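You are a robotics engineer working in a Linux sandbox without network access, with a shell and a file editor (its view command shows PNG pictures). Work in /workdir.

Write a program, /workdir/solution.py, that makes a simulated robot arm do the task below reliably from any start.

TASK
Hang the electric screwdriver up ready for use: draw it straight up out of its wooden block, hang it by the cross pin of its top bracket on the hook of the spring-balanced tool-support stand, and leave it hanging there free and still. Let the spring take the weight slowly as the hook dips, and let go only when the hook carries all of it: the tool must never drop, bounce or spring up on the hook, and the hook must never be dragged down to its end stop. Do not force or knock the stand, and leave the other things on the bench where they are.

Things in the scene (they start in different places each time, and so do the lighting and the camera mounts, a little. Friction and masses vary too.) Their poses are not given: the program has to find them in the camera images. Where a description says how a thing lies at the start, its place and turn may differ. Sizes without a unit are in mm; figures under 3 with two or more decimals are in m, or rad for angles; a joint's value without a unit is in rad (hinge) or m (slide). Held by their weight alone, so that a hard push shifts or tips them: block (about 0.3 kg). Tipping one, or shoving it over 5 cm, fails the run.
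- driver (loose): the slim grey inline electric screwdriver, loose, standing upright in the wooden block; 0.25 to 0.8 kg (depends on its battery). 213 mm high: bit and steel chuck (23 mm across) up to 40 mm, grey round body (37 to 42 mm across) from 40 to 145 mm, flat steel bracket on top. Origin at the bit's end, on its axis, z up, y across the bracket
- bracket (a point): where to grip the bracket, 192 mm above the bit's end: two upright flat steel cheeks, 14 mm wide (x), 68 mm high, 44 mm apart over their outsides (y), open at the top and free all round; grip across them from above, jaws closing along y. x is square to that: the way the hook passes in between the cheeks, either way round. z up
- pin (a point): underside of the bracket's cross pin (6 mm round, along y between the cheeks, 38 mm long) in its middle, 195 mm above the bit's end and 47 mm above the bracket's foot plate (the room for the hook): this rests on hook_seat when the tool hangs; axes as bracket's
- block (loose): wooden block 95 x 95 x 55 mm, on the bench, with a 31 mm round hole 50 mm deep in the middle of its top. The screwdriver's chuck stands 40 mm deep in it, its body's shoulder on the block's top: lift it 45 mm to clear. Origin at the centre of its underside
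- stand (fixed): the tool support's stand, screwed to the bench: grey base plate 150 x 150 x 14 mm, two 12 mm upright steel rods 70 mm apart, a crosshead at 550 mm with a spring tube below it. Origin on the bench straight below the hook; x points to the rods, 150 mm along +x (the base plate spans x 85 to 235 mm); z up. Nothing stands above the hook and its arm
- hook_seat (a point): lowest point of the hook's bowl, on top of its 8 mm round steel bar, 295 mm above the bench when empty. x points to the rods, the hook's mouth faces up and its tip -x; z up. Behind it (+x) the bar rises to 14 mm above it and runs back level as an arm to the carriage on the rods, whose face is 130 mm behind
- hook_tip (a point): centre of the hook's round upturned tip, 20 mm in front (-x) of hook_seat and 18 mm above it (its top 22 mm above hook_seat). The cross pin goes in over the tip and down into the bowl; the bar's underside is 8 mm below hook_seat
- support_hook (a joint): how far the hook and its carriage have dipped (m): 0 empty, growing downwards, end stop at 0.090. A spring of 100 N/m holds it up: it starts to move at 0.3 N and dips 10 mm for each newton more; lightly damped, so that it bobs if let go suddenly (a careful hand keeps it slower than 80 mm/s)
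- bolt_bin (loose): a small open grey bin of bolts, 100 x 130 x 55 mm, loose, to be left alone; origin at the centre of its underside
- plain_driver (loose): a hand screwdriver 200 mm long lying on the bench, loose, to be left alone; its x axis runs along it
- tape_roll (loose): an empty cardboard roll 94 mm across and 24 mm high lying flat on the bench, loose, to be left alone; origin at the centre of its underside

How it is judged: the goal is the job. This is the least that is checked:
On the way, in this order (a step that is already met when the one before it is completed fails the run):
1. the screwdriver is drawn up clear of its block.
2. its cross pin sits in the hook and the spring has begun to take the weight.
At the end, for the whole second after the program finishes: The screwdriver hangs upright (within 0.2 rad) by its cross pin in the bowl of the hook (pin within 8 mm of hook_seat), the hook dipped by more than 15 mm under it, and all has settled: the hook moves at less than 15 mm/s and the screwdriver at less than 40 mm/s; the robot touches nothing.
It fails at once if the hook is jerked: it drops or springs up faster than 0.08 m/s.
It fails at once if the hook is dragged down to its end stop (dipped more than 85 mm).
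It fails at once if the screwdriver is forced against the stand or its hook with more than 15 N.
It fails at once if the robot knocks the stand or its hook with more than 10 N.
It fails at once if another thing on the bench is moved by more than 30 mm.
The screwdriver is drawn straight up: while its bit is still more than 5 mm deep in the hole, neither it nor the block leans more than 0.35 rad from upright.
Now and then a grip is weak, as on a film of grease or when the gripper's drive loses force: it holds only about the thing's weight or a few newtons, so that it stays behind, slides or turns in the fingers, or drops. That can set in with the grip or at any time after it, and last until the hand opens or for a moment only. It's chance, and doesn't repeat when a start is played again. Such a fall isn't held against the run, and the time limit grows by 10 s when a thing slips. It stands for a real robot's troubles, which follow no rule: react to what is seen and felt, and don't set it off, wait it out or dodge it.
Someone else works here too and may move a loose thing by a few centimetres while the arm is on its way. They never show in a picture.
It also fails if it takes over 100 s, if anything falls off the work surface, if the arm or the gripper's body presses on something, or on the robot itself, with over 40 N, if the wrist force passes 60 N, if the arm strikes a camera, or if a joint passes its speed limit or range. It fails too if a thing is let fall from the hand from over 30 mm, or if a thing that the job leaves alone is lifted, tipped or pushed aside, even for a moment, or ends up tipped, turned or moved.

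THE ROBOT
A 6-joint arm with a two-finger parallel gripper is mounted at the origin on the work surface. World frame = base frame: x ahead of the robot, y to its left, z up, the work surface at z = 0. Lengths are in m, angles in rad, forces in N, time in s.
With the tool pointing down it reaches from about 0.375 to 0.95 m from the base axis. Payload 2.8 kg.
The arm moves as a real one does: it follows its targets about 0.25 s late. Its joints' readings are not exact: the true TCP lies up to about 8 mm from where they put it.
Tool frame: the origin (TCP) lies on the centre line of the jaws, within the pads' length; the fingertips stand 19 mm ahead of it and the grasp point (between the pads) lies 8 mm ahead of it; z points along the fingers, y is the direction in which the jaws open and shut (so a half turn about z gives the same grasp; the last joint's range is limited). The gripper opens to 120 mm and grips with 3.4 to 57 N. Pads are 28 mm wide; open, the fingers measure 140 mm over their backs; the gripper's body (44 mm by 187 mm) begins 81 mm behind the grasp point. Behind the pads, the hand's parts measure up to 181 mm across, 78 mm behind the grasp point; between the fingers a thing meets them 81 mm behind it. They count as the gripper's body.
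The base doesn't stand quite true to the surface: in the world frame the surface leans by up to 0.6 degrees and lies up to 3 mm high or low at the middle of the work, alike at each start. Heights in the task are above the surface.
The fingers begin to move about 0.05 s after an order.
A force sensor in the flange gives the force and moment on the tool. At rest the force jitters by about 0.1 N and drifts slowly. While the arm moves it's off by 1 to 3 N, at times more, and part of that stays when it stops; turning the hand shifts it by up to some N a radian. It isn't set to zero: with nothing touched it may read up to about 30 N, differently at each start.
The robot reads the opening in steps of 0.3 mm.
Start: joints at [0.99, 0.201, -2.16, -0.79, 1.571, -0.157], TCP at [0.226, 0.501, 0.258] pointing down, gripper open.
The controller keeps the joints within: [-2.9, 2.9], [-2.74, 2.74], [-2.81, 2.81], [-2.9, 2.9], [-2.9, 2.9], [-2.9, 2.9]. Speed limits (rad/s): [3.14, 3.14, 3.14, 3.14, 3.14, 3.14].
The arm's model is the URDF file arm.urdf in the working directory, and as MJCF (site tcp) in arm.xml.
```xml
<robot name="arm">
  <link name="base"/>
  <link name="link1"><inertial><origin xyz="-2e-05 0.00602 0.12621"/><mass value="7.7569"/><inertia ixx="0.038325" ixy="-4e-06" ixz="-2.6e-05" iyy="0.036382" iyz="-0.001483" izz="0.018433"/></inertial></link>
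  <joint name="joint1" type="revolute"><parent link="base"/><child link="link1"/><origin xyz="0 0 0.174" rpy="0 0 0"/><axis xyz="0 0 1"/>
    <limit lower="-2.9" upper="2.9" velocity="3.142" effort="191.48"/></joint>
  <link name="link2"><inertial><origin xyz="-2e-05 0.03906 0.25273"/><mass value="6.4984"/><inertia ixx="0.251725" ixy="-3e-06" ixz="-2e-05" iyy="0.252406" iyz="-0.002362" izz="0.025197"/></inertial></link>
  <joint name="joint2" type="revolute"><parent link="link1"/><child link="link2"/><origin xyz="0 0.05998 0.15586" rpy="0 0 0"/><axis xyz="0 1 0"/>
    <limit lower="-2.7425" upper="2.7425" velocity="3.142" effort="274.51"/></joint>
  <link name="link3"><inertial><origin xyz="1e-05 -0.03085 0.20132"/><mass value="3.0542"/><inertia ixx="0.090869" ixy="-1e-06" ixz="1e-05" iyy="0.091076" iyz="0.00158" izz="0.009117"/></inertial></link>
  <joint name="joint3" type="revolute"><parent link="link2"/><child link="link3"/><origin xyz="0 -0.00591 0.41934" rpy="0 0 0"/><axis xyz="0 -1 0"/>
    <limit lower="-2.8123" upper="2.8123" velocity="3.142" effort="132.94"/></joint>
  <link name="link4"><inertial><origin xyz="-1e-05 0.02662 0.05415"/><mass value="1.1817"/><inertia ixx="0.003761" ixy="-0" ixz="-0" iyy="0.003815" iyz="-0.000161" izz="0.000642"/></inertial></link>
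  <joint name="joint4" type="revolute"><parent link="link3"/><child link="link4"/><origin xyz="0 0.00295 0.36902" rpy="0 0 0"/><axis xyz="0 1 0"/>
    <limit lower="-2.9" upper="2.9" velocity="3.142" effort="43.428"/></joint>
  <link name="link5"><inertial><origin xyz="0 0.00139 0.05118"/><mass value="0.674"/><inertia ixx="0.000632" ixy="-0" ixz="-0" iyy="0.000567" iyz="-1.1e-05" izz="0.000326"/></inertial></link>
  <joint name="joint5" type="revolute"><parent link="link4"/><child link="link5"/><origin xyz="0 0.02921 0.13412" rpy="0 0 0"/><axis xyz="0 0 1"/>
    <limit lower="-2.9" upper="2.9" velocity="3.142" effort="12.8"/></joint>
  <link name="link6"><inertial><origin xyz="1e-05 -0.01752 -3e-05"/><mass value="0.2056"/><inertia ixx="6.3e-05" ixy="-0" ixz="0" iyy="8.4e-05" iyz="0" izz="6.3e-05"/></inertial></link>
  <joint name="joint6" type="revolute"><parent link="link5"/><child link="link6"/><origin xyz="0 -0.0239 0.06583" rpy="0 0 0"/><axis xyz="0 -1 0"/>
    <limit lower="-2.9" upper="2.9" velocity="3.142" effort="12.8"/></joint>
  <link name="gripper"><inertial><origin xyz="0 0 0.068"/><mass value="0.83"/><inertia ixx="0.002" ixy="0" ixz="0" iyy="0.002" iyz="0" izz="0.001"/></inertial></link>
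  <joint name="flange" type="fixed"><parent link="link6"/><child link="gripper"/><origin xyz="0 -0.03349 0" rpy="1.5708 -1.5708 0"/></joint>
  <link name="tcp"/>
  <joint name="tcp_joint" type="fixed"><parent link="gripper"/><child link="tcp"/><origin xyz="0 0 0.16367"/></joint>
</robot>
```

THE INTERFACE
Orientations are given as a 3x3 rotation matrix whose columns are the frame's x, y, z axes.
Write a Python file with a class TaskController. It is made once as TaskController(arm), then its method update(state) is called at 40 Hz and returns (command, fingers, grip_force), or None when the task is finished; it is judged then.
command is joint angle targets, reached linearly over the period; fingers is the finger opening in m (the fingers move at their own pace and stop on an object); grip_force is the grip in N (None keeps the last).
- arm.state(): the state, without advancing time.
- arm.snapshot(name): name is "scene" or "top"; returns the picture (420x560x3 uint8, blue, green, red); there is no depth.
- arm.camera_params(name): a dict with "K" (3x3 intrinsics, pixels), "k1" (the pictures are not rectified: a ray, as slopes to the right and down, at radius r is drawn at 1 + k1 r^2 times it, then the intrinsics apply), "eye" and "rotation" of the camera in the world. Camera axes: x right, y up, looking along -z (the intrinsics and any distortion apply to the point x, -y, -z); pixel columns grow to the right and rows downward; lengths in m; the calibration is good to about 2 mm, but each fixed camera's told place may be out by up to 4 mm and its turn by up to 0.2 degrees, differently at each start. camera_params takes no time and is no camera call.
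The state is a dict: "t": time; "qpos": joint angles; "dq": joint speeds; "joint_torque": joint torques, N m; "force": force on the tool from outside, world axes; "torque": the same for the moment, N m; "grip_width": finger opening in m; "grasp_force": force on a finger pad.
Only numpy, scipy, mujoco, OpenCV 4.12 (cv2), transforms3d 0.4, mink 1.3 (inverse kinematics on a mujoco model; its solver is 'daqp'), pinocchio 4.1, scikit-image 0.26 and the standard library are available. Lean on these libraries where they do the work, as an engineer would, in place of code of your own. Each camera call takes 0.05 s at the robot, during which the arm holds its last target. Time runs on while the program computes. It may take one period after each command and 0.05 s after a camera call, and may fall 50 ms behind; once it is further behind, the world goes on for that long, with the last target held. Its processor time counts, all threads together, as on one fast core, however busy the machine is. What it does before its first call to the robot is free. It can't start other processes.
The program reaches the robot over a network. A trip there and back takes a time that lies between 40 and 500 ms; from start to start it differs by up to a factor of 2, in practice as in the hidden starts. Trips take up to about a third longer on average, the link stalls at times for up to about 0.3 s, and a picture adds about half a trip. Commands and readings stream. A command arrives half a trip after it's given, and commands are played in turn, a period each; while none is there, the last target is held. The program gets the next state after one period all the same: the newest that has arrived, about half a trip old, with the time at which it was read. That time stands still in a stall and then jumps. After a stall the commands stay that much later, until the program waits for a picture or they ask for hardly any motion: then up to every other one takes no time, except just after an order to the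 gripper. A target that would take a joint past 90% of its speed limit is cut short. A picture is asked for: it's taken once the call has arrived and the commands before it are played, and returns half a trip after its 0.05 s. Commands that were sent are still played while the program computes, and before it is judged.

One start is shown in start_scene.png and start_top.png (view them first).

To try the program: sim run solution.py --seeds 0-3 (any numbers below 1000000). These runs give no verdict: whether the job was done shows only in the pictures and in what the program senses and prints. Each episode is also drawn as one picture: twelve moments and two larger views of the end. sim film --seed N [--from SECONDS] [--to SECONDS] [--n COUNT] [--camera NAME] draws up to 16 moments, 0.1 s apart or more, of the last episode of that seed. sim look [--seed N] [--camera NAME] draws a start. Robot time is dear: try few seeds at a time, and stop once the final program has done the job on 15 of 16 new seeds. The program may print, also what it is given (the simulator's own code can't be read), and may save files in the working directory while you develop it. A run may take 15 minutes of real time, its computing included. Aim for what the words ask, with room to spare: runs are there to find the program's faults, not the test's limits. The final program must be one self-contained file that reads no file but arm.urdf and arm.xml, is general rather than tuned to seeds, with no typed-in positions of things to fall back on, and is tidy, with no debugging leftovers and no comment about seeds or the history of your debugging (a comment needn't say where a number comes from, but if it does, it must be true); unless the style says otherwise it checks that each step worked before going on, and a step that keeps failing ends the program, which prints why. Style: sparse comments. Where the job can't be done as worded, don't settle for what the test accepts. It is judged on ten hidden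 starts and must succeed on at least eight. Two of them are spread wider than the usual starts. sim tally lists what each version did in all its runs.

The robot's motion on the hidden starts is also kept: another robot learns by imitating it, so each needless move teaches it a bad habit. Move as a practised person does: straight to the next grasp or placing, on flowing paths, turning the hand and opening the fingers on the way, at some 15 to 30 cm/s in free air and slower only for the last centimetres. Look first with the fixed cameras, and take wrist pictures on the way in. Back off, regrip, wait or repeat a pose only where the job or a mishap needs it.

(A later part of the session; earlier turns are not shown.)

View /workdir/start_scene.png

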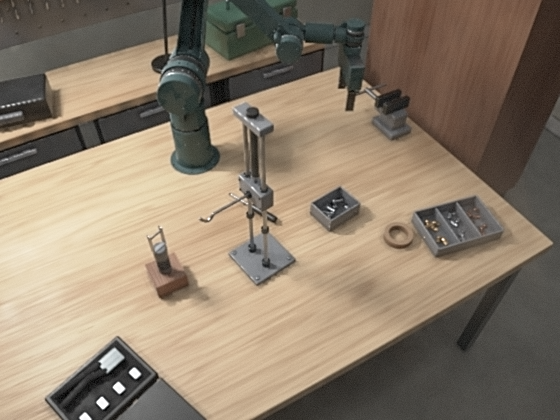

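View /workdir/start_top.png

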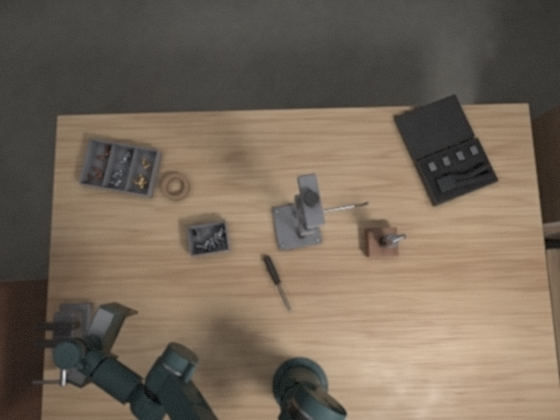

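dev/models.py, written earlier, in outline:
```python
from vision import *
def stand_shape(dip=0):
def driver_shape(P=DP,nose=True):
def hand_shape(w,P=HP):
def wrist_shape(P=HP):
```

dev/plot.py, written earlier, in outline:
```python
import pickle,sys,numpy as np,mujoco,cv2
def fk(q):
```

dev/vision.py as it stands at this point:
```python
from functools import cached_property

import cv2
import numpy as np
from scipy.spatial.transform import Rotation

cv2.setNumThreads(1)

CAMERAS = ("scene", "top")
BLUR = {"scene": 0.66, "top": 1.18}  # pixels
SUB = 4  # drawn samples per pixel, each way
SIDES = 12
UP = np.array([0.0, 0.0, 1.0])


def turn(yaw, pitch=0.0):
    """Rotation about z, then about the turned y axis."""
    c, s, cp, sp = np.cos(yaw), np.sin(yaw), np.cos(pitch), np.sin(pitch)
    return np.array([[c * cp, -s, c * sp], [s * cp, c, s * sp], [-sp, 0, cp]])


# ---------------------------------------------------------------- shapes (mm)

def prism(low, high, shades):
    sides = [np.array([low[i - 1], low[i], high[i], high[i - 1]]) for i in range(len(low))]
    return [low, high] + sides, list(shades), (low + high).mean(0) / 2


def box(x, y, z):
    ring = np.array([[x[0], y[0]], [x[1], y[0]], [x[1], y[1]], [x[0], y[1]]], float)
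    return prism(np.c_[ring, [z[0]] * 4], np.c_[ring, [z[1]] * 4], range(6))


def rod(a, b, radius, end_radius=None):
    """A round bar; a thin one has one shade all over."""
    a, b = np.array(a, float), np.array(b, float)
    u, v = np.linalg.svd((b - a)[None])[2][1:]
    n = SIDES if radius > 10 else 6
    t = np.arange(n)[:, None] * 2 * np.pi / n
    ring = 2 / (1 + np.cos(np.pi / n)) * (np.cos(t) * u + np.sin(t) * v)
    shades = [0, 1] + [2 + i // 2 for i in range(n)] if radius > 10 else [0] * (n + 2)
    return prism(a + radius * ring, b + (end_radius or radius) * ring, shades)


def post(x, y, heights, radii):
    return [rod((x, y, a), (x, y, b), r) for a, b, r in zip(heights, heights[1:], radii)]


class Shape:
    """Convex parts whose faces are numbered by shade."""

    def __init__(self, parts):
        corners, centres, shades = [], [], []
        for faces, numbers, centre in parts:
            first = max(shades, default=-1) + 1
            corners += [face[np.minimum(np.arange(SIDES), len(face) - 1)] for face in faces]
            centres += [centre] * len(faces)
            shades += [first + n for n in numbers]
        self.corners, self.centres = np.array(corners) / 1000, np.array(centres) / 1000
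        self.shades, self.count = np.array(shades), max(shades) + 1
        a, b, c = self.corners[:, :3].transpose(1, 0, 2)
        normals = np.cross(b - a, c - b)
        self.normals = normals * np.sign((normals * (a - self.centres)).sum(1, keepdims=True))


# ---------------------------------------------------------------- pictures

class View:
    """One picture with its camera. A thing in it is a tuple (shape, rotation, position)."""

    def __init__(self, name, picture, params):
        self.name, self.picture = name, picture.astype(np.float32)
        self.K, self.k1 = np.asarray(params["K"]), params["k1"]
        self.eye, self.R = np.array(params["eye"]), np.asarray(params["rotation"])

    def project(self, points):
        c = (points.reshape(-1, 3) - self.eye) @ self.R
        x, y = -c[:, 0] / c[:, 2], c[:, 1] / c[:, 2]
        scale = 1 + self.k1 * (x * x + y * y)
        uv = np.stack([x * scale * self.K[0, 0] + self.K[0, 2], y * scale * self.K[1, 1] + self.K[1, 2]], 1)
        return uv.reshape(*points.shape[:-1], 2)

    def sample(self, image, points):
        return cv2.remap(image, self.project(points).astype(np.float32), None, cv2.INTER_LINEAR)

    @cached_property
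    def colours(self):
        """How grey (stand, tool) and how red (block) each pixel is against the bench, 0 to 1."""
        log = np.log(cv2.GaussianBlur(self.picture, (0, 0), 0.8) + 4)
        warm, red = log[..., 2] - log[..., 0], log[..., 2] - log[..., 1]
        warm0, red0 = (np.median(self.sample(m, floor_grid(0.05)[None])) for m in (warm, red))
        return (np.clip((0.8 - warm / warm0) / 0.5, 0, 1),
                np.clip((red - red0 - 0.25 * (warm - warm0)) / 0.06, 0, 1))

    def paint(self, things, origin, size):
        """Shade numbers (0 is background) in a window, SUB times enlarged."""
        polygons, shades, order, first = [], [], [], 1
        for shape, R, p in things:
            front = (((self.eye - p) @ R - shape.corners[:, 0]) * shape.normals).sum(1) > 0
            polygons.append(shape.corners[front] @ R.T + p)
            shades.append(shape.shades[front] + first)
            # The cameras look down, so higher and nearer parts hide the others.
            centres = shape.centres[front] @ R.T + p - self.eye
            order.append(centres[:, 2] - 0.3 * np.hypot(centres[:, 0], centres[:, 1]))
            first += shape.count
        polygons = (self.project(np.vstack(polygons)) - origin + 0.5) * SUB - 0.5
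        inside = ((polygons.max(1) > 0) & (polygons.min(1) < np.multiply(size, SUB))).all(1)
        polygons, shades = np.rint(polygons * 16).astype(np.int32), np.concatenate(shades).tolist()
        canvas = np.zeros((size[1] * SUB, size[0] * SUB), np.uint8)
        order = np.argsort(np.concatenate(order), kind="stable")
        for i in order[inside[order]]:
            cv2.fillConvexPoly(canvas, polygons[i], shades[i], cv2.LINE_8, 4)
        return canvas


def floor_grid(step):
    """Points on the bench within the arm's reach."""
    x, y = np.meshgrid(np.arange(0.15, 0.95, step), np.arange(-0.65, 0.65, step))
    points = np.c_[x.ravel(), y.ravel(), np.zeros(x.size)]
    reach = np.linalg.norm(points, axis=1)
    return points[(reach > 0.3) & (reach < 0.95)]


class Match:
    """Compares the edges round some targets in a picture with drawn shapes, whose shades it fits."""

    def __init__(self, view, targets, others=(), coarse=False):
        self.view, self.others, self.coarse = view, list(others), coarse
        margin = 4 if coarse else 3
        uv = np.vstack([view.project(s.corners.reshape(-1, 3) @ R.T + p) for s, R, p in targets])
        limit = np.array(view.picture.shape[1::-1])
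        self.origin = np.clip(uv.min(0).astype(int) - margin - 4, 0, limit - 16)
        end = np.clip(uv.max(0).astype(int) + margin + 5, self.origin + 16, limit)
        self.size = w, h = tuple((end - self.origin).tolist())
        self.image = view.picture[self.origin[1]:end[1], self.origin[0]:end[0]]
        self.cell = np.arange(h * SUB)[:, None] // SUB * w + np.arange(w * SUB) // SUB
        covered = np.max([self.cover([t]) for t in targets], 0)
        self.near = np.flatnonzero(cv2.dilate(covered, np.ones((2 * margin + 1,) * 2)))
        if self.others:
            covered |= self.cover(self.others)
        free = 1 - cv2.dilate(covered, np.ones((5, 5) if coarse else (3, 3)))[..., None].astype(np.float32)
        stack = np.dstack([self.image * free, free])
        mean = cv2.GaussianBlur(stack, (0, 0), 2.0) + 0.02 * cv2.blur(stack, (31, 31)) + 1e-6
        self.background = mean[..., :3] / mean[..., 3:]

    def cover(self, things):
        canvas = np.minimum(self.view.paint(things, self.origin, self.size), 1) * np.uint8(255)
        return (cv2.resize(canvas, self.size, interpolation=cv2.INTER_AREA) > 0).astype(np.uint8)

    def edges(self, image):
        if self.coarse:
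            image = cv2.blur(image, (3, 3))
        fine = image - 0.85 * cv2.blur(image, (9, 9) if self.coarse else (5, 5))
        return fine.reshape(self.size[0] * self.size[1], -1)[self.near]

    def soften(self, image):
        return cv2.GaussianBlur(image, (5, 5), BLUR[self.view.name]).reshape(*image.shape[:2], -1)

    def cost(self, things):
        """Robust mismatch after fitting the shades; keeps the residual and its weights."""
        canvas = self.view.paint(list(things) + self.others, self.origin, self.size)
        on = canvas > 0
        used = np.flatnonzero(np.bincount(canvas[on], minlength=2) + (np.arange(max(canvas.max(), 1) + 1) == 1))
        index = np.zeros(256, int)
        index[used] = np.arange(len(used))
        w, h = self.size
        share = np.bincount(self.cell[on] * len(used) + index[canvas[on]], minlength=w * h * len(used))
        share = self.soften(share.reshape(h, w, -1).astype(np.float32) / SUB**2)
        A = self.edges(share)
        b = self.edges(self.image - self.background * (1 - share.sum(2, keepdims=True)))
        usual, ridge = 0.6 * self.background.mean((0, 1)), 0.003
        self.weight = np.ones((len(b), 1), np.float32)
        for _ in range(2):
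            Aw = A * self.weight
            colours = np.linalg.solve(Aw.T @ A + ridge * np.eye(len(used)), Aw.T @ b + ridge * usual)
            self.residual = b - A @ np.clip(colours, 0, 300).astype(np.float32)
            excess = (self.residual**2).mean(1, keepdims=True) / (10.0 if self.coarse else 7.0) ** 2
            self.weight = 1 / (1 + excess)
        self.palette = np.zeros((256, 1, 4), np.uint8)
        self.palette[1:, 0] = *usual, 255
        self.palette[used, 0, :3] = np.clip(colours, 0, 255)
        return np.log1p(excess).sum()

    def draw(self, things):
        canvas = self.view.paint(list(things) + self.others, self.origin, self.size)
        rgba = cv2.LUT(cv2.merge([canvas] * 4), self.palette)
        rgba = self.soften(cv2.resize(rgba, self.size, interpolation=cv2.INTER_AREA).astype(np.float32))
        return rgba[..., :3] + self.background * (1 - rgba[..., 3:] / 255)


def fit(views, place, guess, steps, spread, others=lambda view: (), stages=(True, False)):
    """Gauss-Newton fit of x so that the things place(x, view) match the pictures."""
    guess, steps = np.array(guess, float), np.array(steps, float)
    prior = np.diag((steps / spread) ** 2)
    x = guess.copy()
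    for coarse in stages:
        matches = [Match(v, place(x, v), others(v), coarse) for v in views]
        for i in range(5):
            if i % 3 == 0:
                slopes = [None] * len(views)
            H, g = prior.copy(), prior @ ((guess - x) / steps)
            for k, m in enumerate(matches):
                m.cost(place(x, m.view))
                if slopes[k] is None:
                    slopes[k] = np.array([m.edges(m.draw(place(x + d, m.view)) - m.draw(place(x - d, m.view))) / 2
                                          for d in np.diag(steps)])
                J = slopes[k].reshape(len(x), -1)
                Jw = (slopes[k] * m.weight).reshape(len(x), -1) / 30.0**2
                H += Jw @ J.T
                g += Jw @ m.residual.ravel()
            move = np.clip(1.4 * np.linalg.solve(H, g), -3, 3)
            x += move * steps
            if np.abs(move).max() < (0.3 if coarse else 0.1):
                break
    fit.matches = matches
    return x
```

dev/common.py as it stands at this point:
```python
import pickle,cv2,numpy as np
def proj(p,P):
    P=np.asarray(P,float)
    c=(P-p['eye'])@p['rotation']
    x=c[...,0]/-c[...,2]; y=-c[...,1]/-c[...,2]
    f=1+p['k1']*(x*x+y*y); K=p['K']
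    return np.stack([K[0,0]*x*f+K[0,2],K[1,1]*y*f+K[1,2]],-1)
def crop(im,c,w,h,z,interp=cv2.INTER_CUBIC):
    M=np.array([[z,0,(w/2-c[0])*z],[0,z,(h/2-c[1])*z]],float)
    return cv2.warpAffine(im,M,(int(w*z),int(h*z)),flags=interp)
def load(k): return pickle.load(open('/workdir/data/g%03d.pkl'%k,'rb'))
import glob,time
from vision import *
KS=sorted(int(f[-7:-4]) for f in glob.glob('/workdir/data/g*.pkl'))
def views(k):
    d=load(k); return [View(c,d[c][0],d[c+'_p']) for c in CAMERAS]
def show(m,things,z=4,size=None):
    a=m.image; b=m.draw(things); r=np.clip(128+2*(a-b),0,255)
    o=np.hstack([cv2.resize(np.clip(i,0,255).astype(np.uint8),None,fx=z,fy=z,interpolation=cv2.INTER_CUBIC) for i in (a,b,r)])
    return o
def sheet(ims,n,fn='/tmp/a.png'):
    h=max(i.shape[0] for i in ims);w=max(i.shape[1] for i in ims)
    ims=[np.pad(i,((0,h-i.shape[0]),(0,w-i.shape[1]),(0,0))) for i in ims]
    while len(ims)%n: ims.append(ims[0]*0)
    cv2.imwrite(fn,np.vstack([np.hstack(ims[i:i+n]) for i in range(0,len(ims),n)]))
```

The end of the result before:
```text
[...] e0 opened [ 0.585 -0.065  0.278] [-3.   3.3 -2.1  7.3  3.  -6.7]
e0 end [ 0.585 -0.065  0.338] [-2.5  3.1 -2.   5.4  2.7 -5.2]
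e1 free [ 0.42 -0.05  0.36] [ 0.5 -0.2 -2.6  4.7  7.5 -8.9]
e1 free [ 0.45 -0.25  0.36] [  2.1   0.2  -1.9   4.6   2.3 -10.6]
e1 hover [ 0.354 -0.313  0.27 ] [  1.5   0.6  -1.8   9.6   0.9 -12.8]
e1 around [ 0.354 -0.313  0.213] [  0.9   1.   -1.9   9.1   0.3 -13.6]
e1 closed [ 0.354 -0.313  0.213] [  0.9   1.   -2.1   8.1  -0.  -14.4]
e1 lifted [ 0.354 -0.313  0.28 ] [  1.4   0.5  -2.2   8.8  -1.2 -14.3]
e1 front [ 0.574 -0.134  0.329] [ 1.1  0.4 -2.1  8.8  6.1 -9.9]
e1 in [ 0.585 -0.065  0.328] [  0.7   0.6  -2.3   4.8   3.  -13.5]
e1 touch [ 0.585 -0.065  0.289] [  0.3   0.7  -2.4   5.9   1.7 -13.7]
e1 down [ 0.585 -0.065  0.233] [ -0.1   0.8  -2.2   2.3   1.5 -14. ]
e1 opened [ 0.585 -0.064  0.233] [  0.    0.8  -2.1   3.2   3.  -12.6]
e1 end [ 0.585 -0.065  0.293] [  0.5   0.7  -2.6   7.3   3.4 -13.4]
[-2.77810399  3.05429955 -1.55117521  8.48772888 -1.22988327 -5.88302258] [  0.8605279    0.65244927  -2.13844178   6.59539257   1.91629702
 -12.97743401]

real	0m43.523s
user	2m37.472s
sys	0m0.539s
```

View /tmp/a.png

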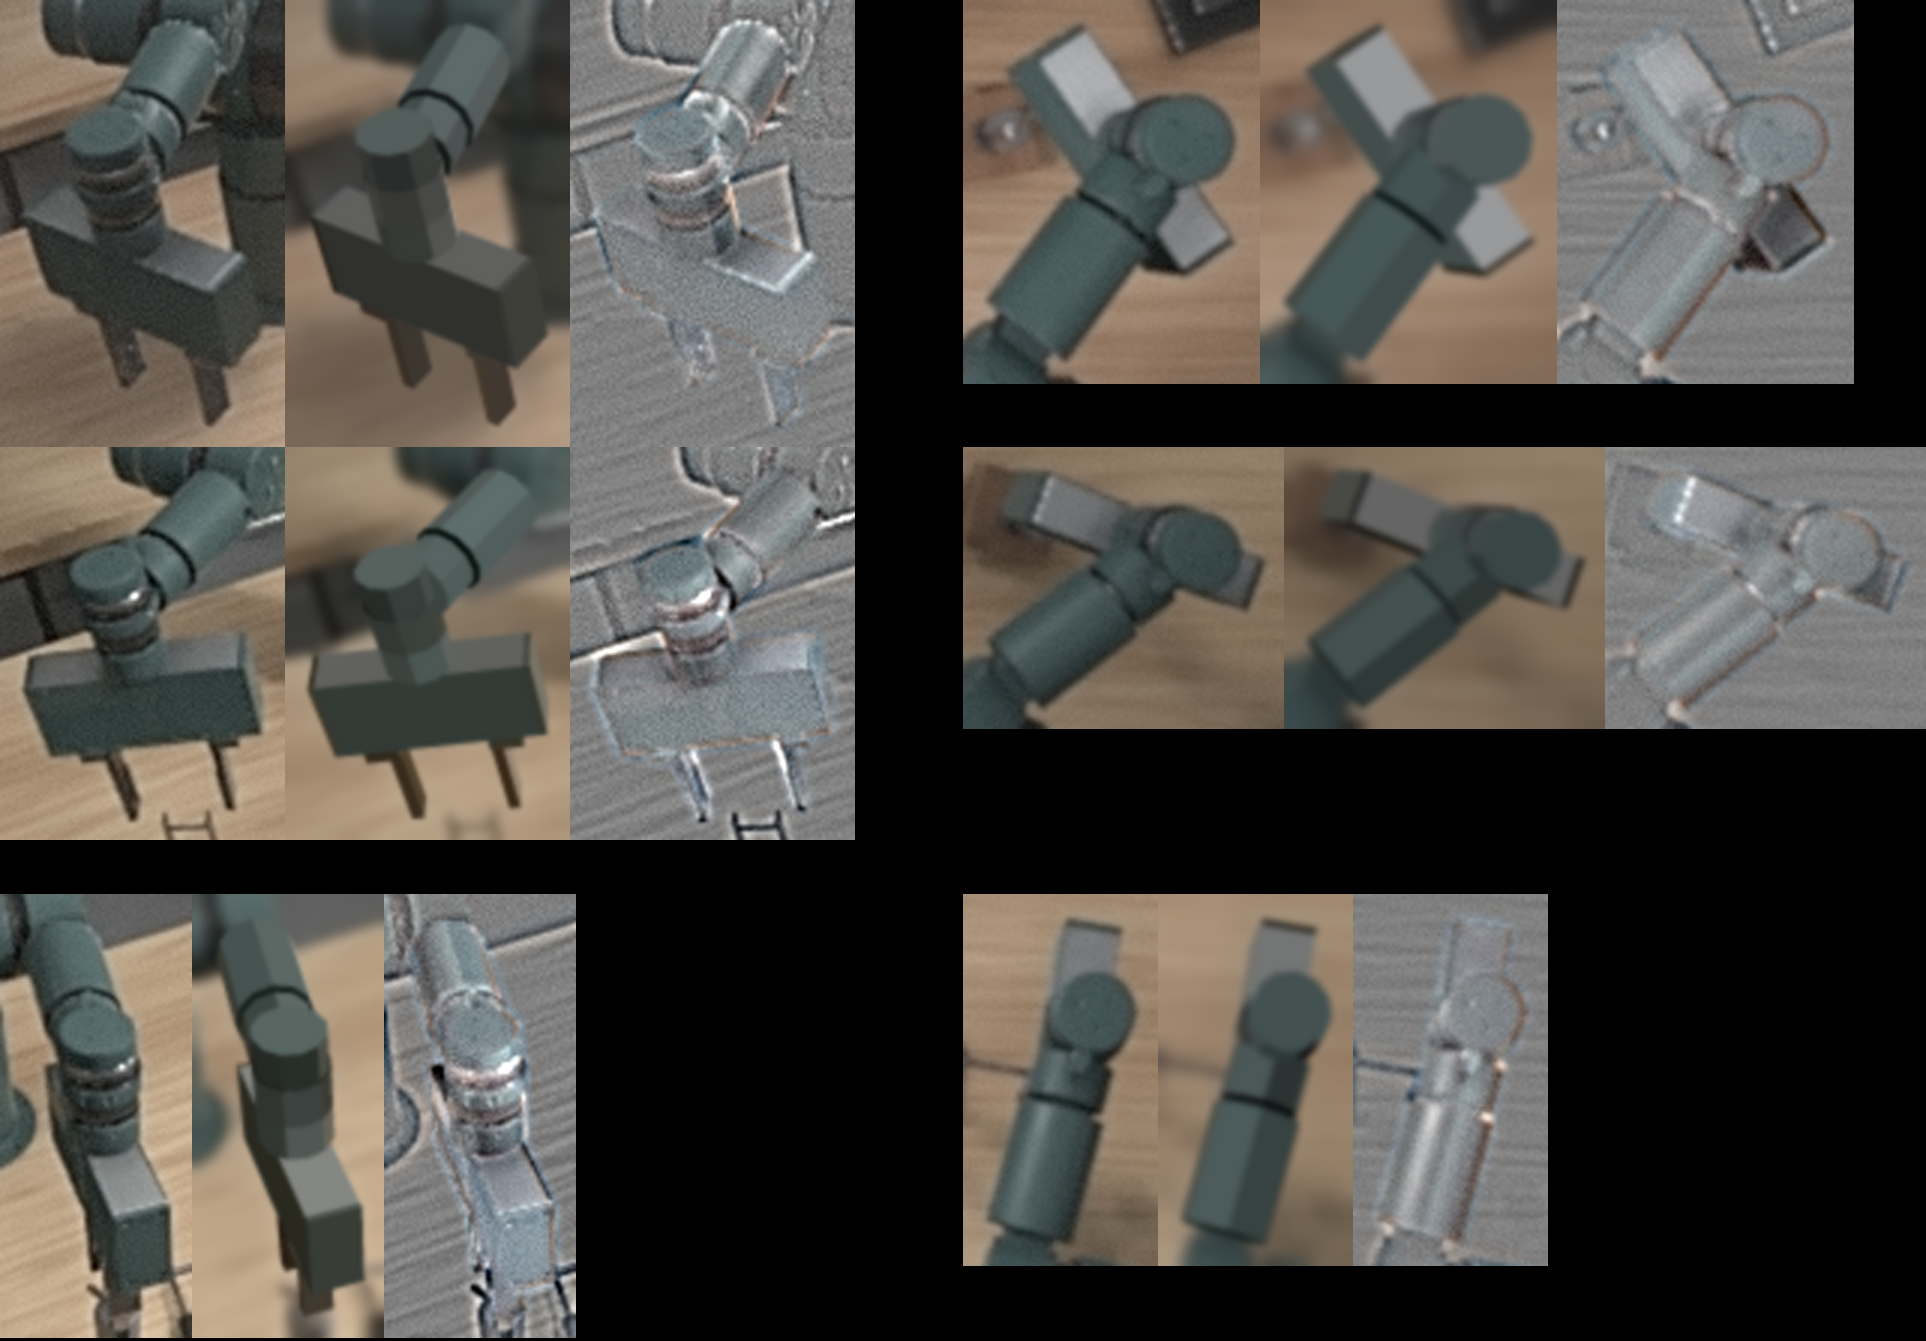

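```bash
cd /workdir/dev; cat > t6.py <<'E'
from common import *
from models import *
import plot
log,pics=pickle.load(open('../data/e1.pkl','rb')); dr=pickle.load(open('/tmp/dr.pkl','rb'))[0]
data=[]
for d in pics:
    if d['tag'] in('lifted','front','in','touch','end'):
        v=View('scene',d['scene'][0],d['scene_p']); v.eye=dr[3][0]
        p,R=plot.fk(d['state']['qpos']); p=p+[0,.0006,-.002]
        o=p-[0,0,.2+(.06 if d['tag']=='end' else 0)]
        data.append([v,[(hand_shape(d['state']['grip_width']),R,p)],o,np.arctan2(R[1,0],R[0,0]),np.zeros(3)])
P=dict(DP)
for it in range(12):
    G=0; D=driver_shape(P); ims=[]
    for e in data:
        v,oth,o,yaw,x=e
        pl=lambda x,D:[(D,turn(yaw,x[2]),o+[0,0,.195+x[1]]+turn(yaw)[:,0]*x[0]-turn(yaw,x[2])[:,2]*.195)]
        e[4]=x=fit([v],lambda x,v:pl(x,D),x,[.001,.001,.01],[.02,.02,.1],lambda v:oth); m=fit.matches[0]
        ims.append(show(m,pl(x,D),5))
        G=G+np.array([[m.cost(pl(x,driver_shape(dict(P,**{q:P[q]+s})))) for s in(-1,0,1)] for q in P])
    for q,(a,b,c) in zip(P,G): P[q]=round(float(P[q]+np.clip((a-c)/2/max(a+c-2*b,1e-3),-1.5,1.5)),1)
    print(G[0,1],P)
print(np.array([e[4] for e in data]).round(4)); sheet(ims,3)
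E
python3 t6.py
```

View /tmp/a.png

```text
4399.4277 {'rb': 4.5, 'z0': 15.5, 'rc': 10.0, 'r0': 18.4, 'r1': 20.4, 'r2': 19.6, 'z1': 51.7, 'z2': 96.5, 'zc': 41.0}
4370.713 {'rb': 3.0, 'z0': 17.0, 'rc': 11.5, 'r0': 19.8, 'r1': 20.0, 'r2': 19.6, 'z1': 53.2, 'z2': 96.7, 'zc': 39.9}
4310.7334 {'rb': 3.4, 'z0': 17.2, 'rc': 10.0, 'r0': 20.2, 'r1': 19.9, 'r2': 19.4, 'z1': 54.7, 'z2': 98.2, 'zc': 40.3}
4308.9424 {'rb': 2.8, 'z0': 18.3, 'rc': 11.5, 'r0': 20.1, 'r1': 19.0, 'r2': 19.3, 'z1': 56.2, 'z2': 98.4, 'zc': 40.9}
4023.8774 {'rb': 2.6, 'z0': 19.8, 'rc': 10.0, 'r0': 19.9, 'r1': 18.4, 'r2': 19.2, 'z1': 57.7, 'z2': 99.5, 'zc': 41.5}
3790.6365 {'rb': 2.3, 'z0': 19.5, 'rc': 10.1, 'r0': 18.8, 'r1': 18.2, 'r2': 19.1, 'z1': 57.5, 'z2': 100.6, 'zc': 43.0}
3678.7156 {'rb': 2.3, 'z0': 21.0, 'rc': 9.6, 'r0': 19.1, 'r1': 18.0, 'r2': 19.1, 'z1': 59.0, 'z2': 100.9, 'zc': 41.6}
3662.848 {'rb': 2.2, 'z0': 20.4, 'rc': 10.0, 'r0': 18.4, 'r1': 17.9, 'r2': 19.1, 'z1': 59.0, 'z2': 102.4, 'zc': 43.1}
3606.704 {'rb': 2.1, 'z0': 21.7, 'rc': 9.4, 'r0': 18.5, 'r1': 17.9, 'r2': 19.2, 'z1': 60.5, 'z2': 102.2, 'zc': 42.2}
3580.2144 {'rb': 2.0, 'z0': 21.3, 'rc': 9.7, 'r0': 18.2, 'r1': 17.9, 'r2': 19.2, 'z1': 61.7, 'z2': 102.6, 'zc': 42.6}
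3552.0466 {'rb': 1.9, 'z0': 22.8, 'rc': 9.3, 'r0': 18.1, 'r1': 17.9, 'r2': 19.2, 'z1': 62.0, 'z2': 103.1, 'zc': 42.4}
3533.537 {'rb': 1.8, 'z0': 22.0, 'rc': 9.8, 'r0': 17.9, 'r1': 17.9, 'r2': 19.2, 'z1': 62.3, 'z2': 103.5, 'zc': 43.2}
[[-0.0046  0.0004 -0.0172]
 [-0.0008  0.0081 -0.0036]
 [-0.0015  0.009  -0.0134]
 [-0.0003  0.0095 -0.0062]
 [ 0.0019  0.0007  0.0061]]
```

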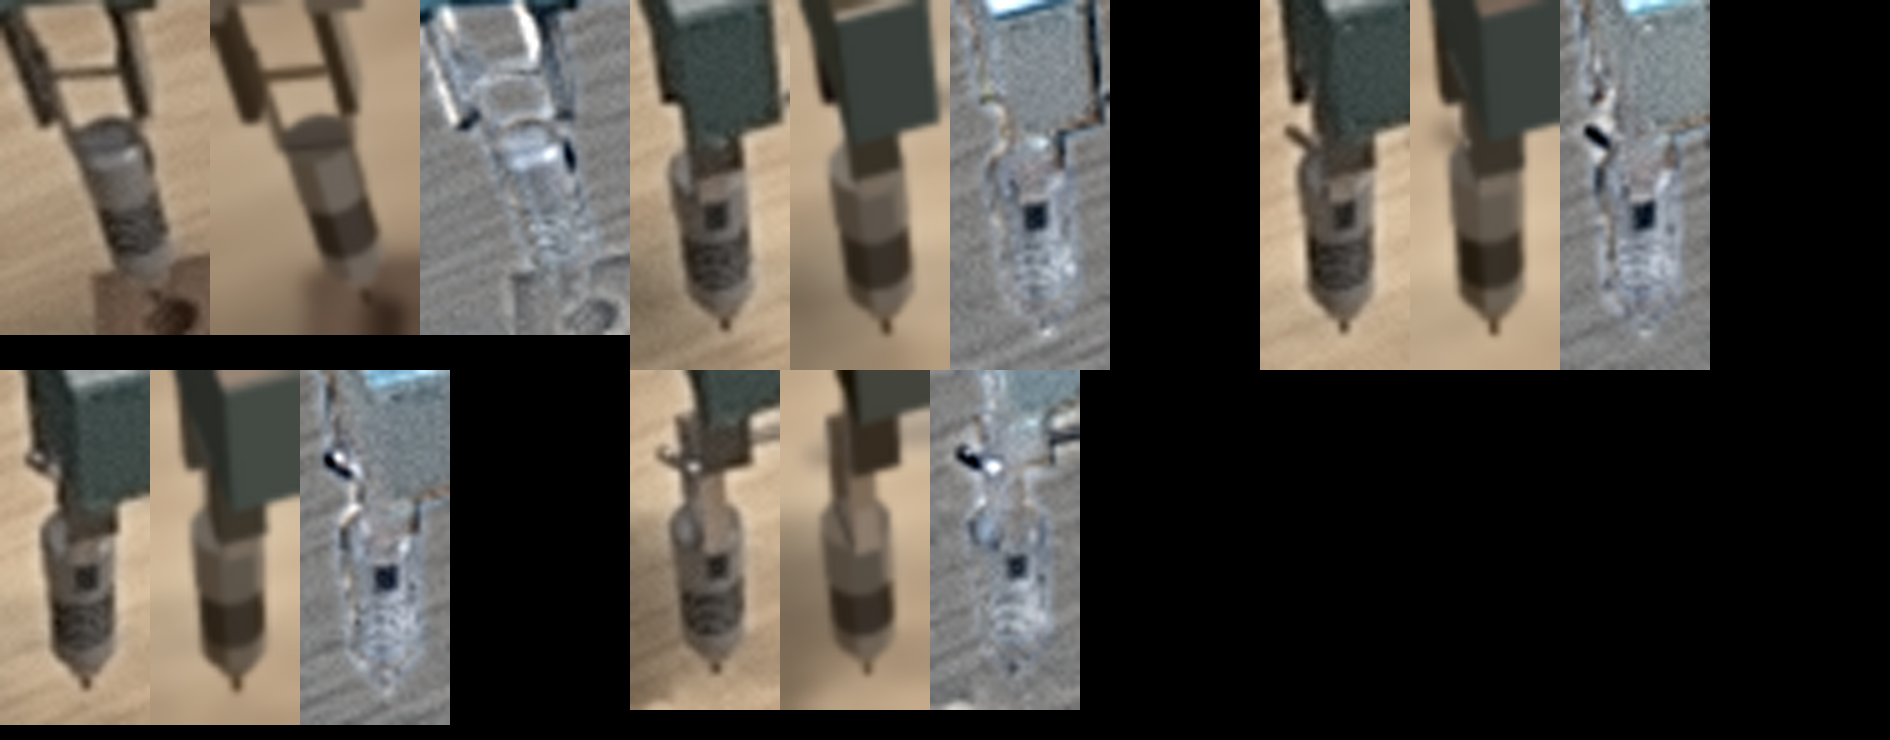

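```bash
cd /workdir; python3 - <<'E'
v=open('dev/vision.py').read()
shapes=v[v.index('# ---------------------------------------------------------------- shapes'):v.index('# ---------------------------------------------------------------- pictures')]
pics=v[v.index('# ---------------------------------------------------------------- pictures'):].replace("    fit.matches = matches\n","")
pics=pics.replace('''        on = canvas > 0
        used = np.flatnonzero(np.bincount(canvas[on], minlength=2) + (np.arange(max(canvas.max(), 1) + 1) == 1))
''','''        on = canvas > 0
        counts = np.bincount(canvas[on], minlength=2)
        counts[1] += 1
        used = np.flatnonzero(counts)
''')
head='''"""Draws the electric screwdriver out of its block and hangs it on the spring-balanced hook.

Things and the hand are located by fitting drawn models to the two cameras' pictures, so that
camera and joint errors cancel. The wrist force tells when the hook carries the whole weight.
"""
from collections import deque
from functools import cached_property
from pathlib import Path

import cv2
import mink
import mujoco
import numpy as np
from scipy.interpolate import BSpline
from scipy.ndimage import uniform_filter1d
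from scipy.optimize import least_squares
from scipy.spatial.transform import Rotation

cv2.setNumThreads(1)

DT = 0.025
UP = np.array([0.0, 0.0, 1.0])
FLIP = np.diag([1.0, -1.0, -1.0])

# Calibration of the cell, measured from pictures.
BLUR = {"top": 1.18, "scene": 0.66}  # pixels
BENCH_LEAN = Rotation.from_rotvec([-0.0012, 0.0055, 0]).as_matrix()
BENCH_MIDDLE = np.array([0.55, 0, 0])
DROOP = np.array([0, 0, 0, 0.01, 0, 0])  # true joint angles less their readings

GRASP_AHEAD = 0.008  # grasp point ahead of the TCP
BRACKET_Z, PIN_Z, BRACKET_WIDTH = 0.192, 0.195, 0.044
BIT_IN_BLOCK_Z = 0.015
SEAT = np.array([-0.150, 0, 0.295])  # from the foot of the stand's column
SPRING, PRELOAD = 100.0, 0.3

OPENING, GRIP, LIGHT_GRIP = 0.074, 35.0, 3.4
HOVER = 0.060  # above the grasp
DRAW = 0.052  # straight up out of the block
FRONT, OVER_TIP = 0.055, 0.031  # pin before and above the seat on its way in
CLEARANCE = 0.04
FAST, SLOW, LOWER = 0.28, 0.08, 0.03
TURN_RADIUS = 0.18  # path length counted per radian of turn
TRIES = 4

SUB = 4  # drawn samples per pixel, each way
SIDES = 12


class Failure(Exception):
    """A step did not work."""


def turn(yaw, pitch=0.0):
    """Rotation about z, then about the turned y axis."""
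    c, s, cp, sp = np.cos(yaw), np.sin(yaw), np.cos(pitch), np.sin(pitch)
    return np.array([[c * cp, -s, c * sp], [s * cp, c, s * sp], [-sp, 0, cp]])


def on_bench(x, y, yaw, height=0.0):
    return BENCH_LEAN @ turn(yaw), BENCH_LEAN @ ([x, y, height] - BENCH_MIDDLE) + BENCH_MIDDLE


'''
models='''def stand_shape():
    """About the foot of the column; the hook points along -x."""
    parts = [box((-65, 85), (-75, 75), (0, 14)), box((-18.6, 18.6), (-53.6, 53.6), (528, 547.6)),
             box((-18.4, 18.4), (-50.3, 50.3), (277.4, 333.2)), rod((-20, 0, 304.5), (-28, 0, 304.5), 8)]
    parts += post(0, 0, (361, 445, 528), (8.6, 8.6)) + post(0, 0, (547.6, 560.4), (15,))
    for y in (-35, 35):
        parts += post(0, y, (14, 32, 100, 172, 184, 277), (10, 6, 6, 10, 6))
        parts += post(0, y, (333, 339, 435, 528), (9, 6, 6))
    hook = [(x, 0, 304.5) for x in (-28, -62, -96, -133)]
    hook += [(-142, 0, 293), (-150, 0, 291), (-159.5, 0, 295), (-169, 0, 310)]
    return Shape(parts + [rod(a, b, 4) for a, b in zip(hook, hook[1:])])


def driver_shape(nose):
    parts = post(0, 0, (0, 20, 41), (2.2, 10.5)) if nose else []
    parts += post(0, 0, (41, 61, 103, 145), (18.3, 18, 19.3))
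    parts += [box((-7, 7), (-19, 19), (145, 148)), rod((0, -19, 198), (0, 19, 198), 3)]
    return Shape(parts + [box((-7, 7), y, z) for y in ((-22, -19), (19, 22)) for z in ((145, 183), (183, 213))])


def hand_shape(opening):
    """In the tool frame."""
    half = opening * 500
    parts = [box((-21.1, 21.1), y, (-159, -78.4)) for y in ((-92.7, -88), (-88, 88), (88, 92.7))]
    parts += post(0, 0, (-159, -191.7, -227, -259.4), (29.1, 29.1, 27.7))
    for s in (-1, 1):
        parts += [box((-13, 13), (s * half, s * (half + 10.2)), (-64, 19)),
                  box((-18.3, 18.3), (s * half, s * (half + 29.2)), (-78.4, -64))]
    return Shape(parts)


STAND, DRIVER, DRIVER_IN_BLOCK = stand_shape(), driver_shape(True), driver_shape(False)
BLOCK = Shape([box((-47.5, 47.5), (-47.5, 47.5), (0, 55))])
WRIST = Shape([rod((-25, 0, -219.3), (-61, 0, -219.3), 27.6), rod((-66, 0, -219.3), (-153.6, 0, -219.3), 30.6)])


'''
find='''

# ---------------------------------------------------------------- finding things

def ring(radius, z, n=8):
    t = np.arange(n) * 2 * np.pi / n
    return np.c_[radius * np.cos(t), radius * np.sin(t), np.full(n, z)] / 1000


def outline(x, y, z, n=4):
    xs, ys = np.linspace(*x, n), np.linspace(*y, n)
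    return np.array([(a, b, z) for a in xs for b in ys if a in x or b in y]) / 1000


def colour_score(views, places, pattern):
    """For each place, the sum over (colour, points, weight) of the mean colour at the points."""
    return sum(weight * v.sample(v.colours[colour], places[:, None] + points).mean(1)
               for v in views for colour, points, weight in pattern) / len(views)


def explained(views, things, others=()):
    """The share of the edges round the things that they account for."""
    matches = [Match(v, things, others(v) if callable(others) else others) for v in views]
    return 1 - sum(m.cost(things) for m in matches) / sum(m.cost([]) for m in matches)


def find_stand(views):
    """The stand as a thing, and for each camera the shift that makes the cameras agree on it."""
    places = floor_grid(0.014)
    column = [(GREY, ring(55, 14), 2), (GREY, ring(125, 14), -1),
              (GREY, ring(12, 548, 4), 1), (GREY, ring(12, 320, 4), 1)]
    places = places[np.argsort(-colour_score(views, places, column))[:20]]
    places = (places[:, None] + ring(5, 0, 4)).reshape(-1, 3)
    pattern = [(outline((-57, 77), (-67, 67), 14), 1), (outline((-73, 93), (-83, 83), 7), -1),
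               (outline((-11, 11), (-46, 46), 547, 3), 1), (outline((-28, 28), (-63, 63), 540), -0.7),
               (np.linspace((-0.13, 0, 0.305), (-0.04, 0, 0.305), 8), 0.5)]
    yaws = np.arange(48) * np.pi / 24
    scores = np.array([colour_score(views, places, [(GREY, p @ turn(a).T, w) for p, w in pattern]) for a in yaws])

    def place(x, view=None):
        return [(STAND, *on_bench(*x))]

    # The square plate looks alike every quarter turn; the edges decide.
    best = scores.max(1).argmax()
    quarters = [(best + 12 * k + np.arange(-2, 3)) % 48 for k in range(4)]
    quarters = [q[scores[q].max(1).argmax()] for q in quarters]
    guesses = [(*places[scores[i].argmax(), :2], yaws[i]) for i in quarters]
    matches = [Match(v, [place(g)[0] for g in guesses], coarse=True) for v in views]
    guess = min(guesses, key=lambda g: sum(m.cost(place(g)) for m in matches))
    seen = [fit([v], place, guess, [0.001, 0.001, 0.015], [0.03, 0.03, 0.3]) for v in views]
    mean = np.mean(seen, 0)
    if (np.ptp(seen, axis=0) > [0.025, 0.025, 0.08]).any():
        raise Failure("the cameras do not agree on where the stand is")
    return place(mean)[0], {v.name: np.r_[(mean - x)[:2], 0] for v, x in zip(views, seen)}


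def find_block(views, others, near=None):
    """(x, y, yaw) of the block."""
    pattern = [(RED, ring(38, 55), 2), (RED, ring(85, 55), -1)]
    places = floor_grid(0.012)
    if near is not None:
        places = places[np.linalg.norm(places[:, :2] - near, axis=1) < 0.1]
    centre = places[colour_score(views, places, pattern).argmax()]
    places = centre + np.mgrid[-4:5, -4:5, :1].reshape(3, -1).T * 0.003
    upright = (GREY, np.linspace(0.07 * UP, 0.15 * UP, 4), 0.7)
    yaws = np.arange(6) * np.pi / 12
    scores = np.array([colour_score(views, places, [
        (RED, outline((-41, 41), (-41, 41), 55) @ turn(a).T, 2),
        (RED, outline((-56, 56), (-56, 56), 55) @ turn(a).T, -1), upright]) for a in yaws])
    i, j = np.unravel_index(scores.argmax(), scores.shape)
    return fit(views, lambda x, v: [(BLOCK, *on_bench(*x)), standing(x)], [*places[j, :2], yaws[i]],
               [0.001, 0.001, 0.03], [0.02, 0.02, 0.5], others, stages=(True,))


def standing(x):
    return (DRIVER_IN_BLOCK, *on_bench(*x, BIT_IN_BLOCK_Z))


def find_driver(views, block, others):
    """(x, y, yaw) of the driver standing in the block."""
    def around(view):
        return [(BLOCK, *on_bench(*block)), *others(view)]

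    def place(x, view=None):
        return [standing(x)]

    yaws = np.arange(12) * np.pi / 12
    x, refined = block, []
    for stages in ((True, False), (False,)):
        matches = [Match(v, [standing((*x[:2], a)) for a in yaws[::3]], around(v)) for v in views]
        yaw = min(yaws, key=lambda a: sum(m.cost(place((*x[:2], a))) for m in matches))
        if refined and abs(np.sin(yaw - x[2])) < 0.2:
            break
        x = fit(views, place, (*x[:2], yaw), [0.001, 0.001, 0.06], [0.01, 0.01, 0.5], around, stages)
        refined.append(x)
    return min(refined, key=lambda x: sum(m.cost(place(x)) for m in matches))
'''
pics=pics.replace('''        polygons, shades, order, first = [], [], [], 1
''','''        canvas = np.zeros((size[1] * SUB, size[0] * SUB), np.uint8)
        if not things:
            return canvas
        polygons, shades, order, first = [], [], [], 1
''').replace('''.tolist()
        canvas = np.zeros((size[1] * SUB, size[0] * SUB), np.uint8)
''','''.tolist()
''')
head=head.replace("SIDES = 12\n","SIDES = 12\nGREY, RED = 0, 1\n")
open('solution.py','w').write(head+shapes+models+pics+find)
E
cat > dev/common.py <<'E'
import pickle,cv2,numpy as np,glob,time,sys
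sys.path.insert(0,'/workdir')
from solution import *
def crop(im,c,w,h,z,interp=cv2.INTER_CUBIC):
    M=np.array([[z,0,(w/2-c[0])*z],[0,z,(h/2-c[1])*z]],float)
    return cv2.warpAffine(np.clip(im,0,255).astype(np.uint8),M,(int(w*z),int(h*z)),flags=interp)
def load(k): return pickle.load(open('/workdir/data/g%03d.pkl'%k,'rb'))
KS=sorted(int(f[-7:-4]) for f in glob.glob('/workdir/data/g*.pkl'))
def views(k):
    d=load(k); return [View(c,d[c][0],d[c+'_p']) for c in ('scene','top')]
def show(v,things,others=(),z=4):
    m=Match(v,things,others); m.cost(things)
    a=m.image; b=m.draw(things)
    return np.hstack([cv2.resize(np.clip(i,0,255).astype(np.uint8),None,fx=z,fy=z,interpolation=cv2.INTER_CUBIC) for i in (a,b)])
def sheet(ims,n,fn='/tmp/a.png'):
    h=max(i.shape[0] for i in ims);w=max(i.shape[1] for i in ims)
    ims=[np.pad(i,((0,h-i.shape[0]),(0,w-i.shape[1]),(0,0))) for i in ims]
    while len(ims)%n: ims.append(ims[0]*0)
    cv2.imwrite(fn,np.vstack([np.hstack(ims[i:i+n]) for i in range(0,len(ims),n)]))
E
cat > dev/t4.py <<'E'
from common import *
from multiprocessing import Pool
def work(k):
    V=views(k); t=time.time()
    S,sh=find_stand(V); t1=time.time()
    for v in V: v.eye+=sh[v.name]
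    oth=lambda v:[S]
    b=find_block(V,oth); t2=time.time(); d=find_driver(V,b,oth); t3=time.time()
    B=(BLOCK,*on_bench(*b))
    per=[find_driver([v],b,oth) for v in V]
    w=lambda a:(a+np.pi/2)%np.pi-np.pi/2
    print(k,S[2][:2].round(3),np.arctan2(S[1][1,0],S[1][0,0]).round(2),(sh['top'][:2]*1000).round(1),b.round(3),((d-b)[:2]*1000).round(1),w(d[2]).round(2),[float(w(p[2]-d[2]).round(2)) for p in per],
      'ex',np.round([explained(V,[S]),explained(V,[B],[S,standing(d)]),explained(V,[standing(d)],[S,B])],2),np.round([t1-t,t2-t1,t3-t2],2))
    return show(V[0],[standing(d)],[S,B],3),(S[1:],b,d,sh)
with Pool(4) as p: r=p.map(work,KS)
pickle.dump({k:a[1] for k,a in zip(KS,r)},open('/tmp/dr2.pkl','wb'))
sheet([a[0] for a in r],6)
E
cd dev; export OPENBLAS_NUM_THREADS=1; python3 t4.py | sort -n
```

View /tmp/a.png

```text
multiprocessing.pool.RemoteTraceback: 
"""
Traceback (most recent call last):
  File "/workdir/dev/t4.py", line 13, in work
    'ex',np.round([explained(V,[S]),explained(V,[B],[S,standing(d)]),explained(V,[standing(d)],[S,B])],2),np.round([t1-t,t2-t1,t3-t2],2))
                   ~~~~~~~~~^^^^^^^
  File "/workdir/solution.py", line 322, in explained
    return 1 - sum(m.cost(things) for m in matches) / sum(m.cost([]) for m in matches)
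                                                      ~~~^^^^^^^^^^^^^^^^^^^^^^^^^^^^^
  File "/workdir/solution.py", line 322, in <genexpr>
    return 1 - sum(m.cost(things) for m in matches) / sum(m.cost([]) for m in matches)
                                                          ~~~~~~^^^^
  File "/workdir/solution.py", line 252, in cost
    A = self.edges(share)
  File "/workdir/solution.py", line 234, in edges
    fine = image - 0.85 * cv2.blur(image, (9, 9) if self.coarse else (5, 5))
           ~~~~~~^~~~~~~~~~~~~~~~~~~~~~~~~~~~~~~~~~~~~~~~~~~~~~~~~~~~~~~~~~~
ValueError: operands could not be broadcast together with shapes (195,107,1) (195,107) 
"""

The above exception was the direct cause of the following exception:

Traceback (most recent call last):
  File "/workdir/dev/t4.py", line 15, in <module>
    with Pool(4) as p: r=p.map(work,KS)
                         ~~~~~^^^^^^^^^
ValueError: operands could not be broadcast together with shapes (195,107,1) (195,107)
```

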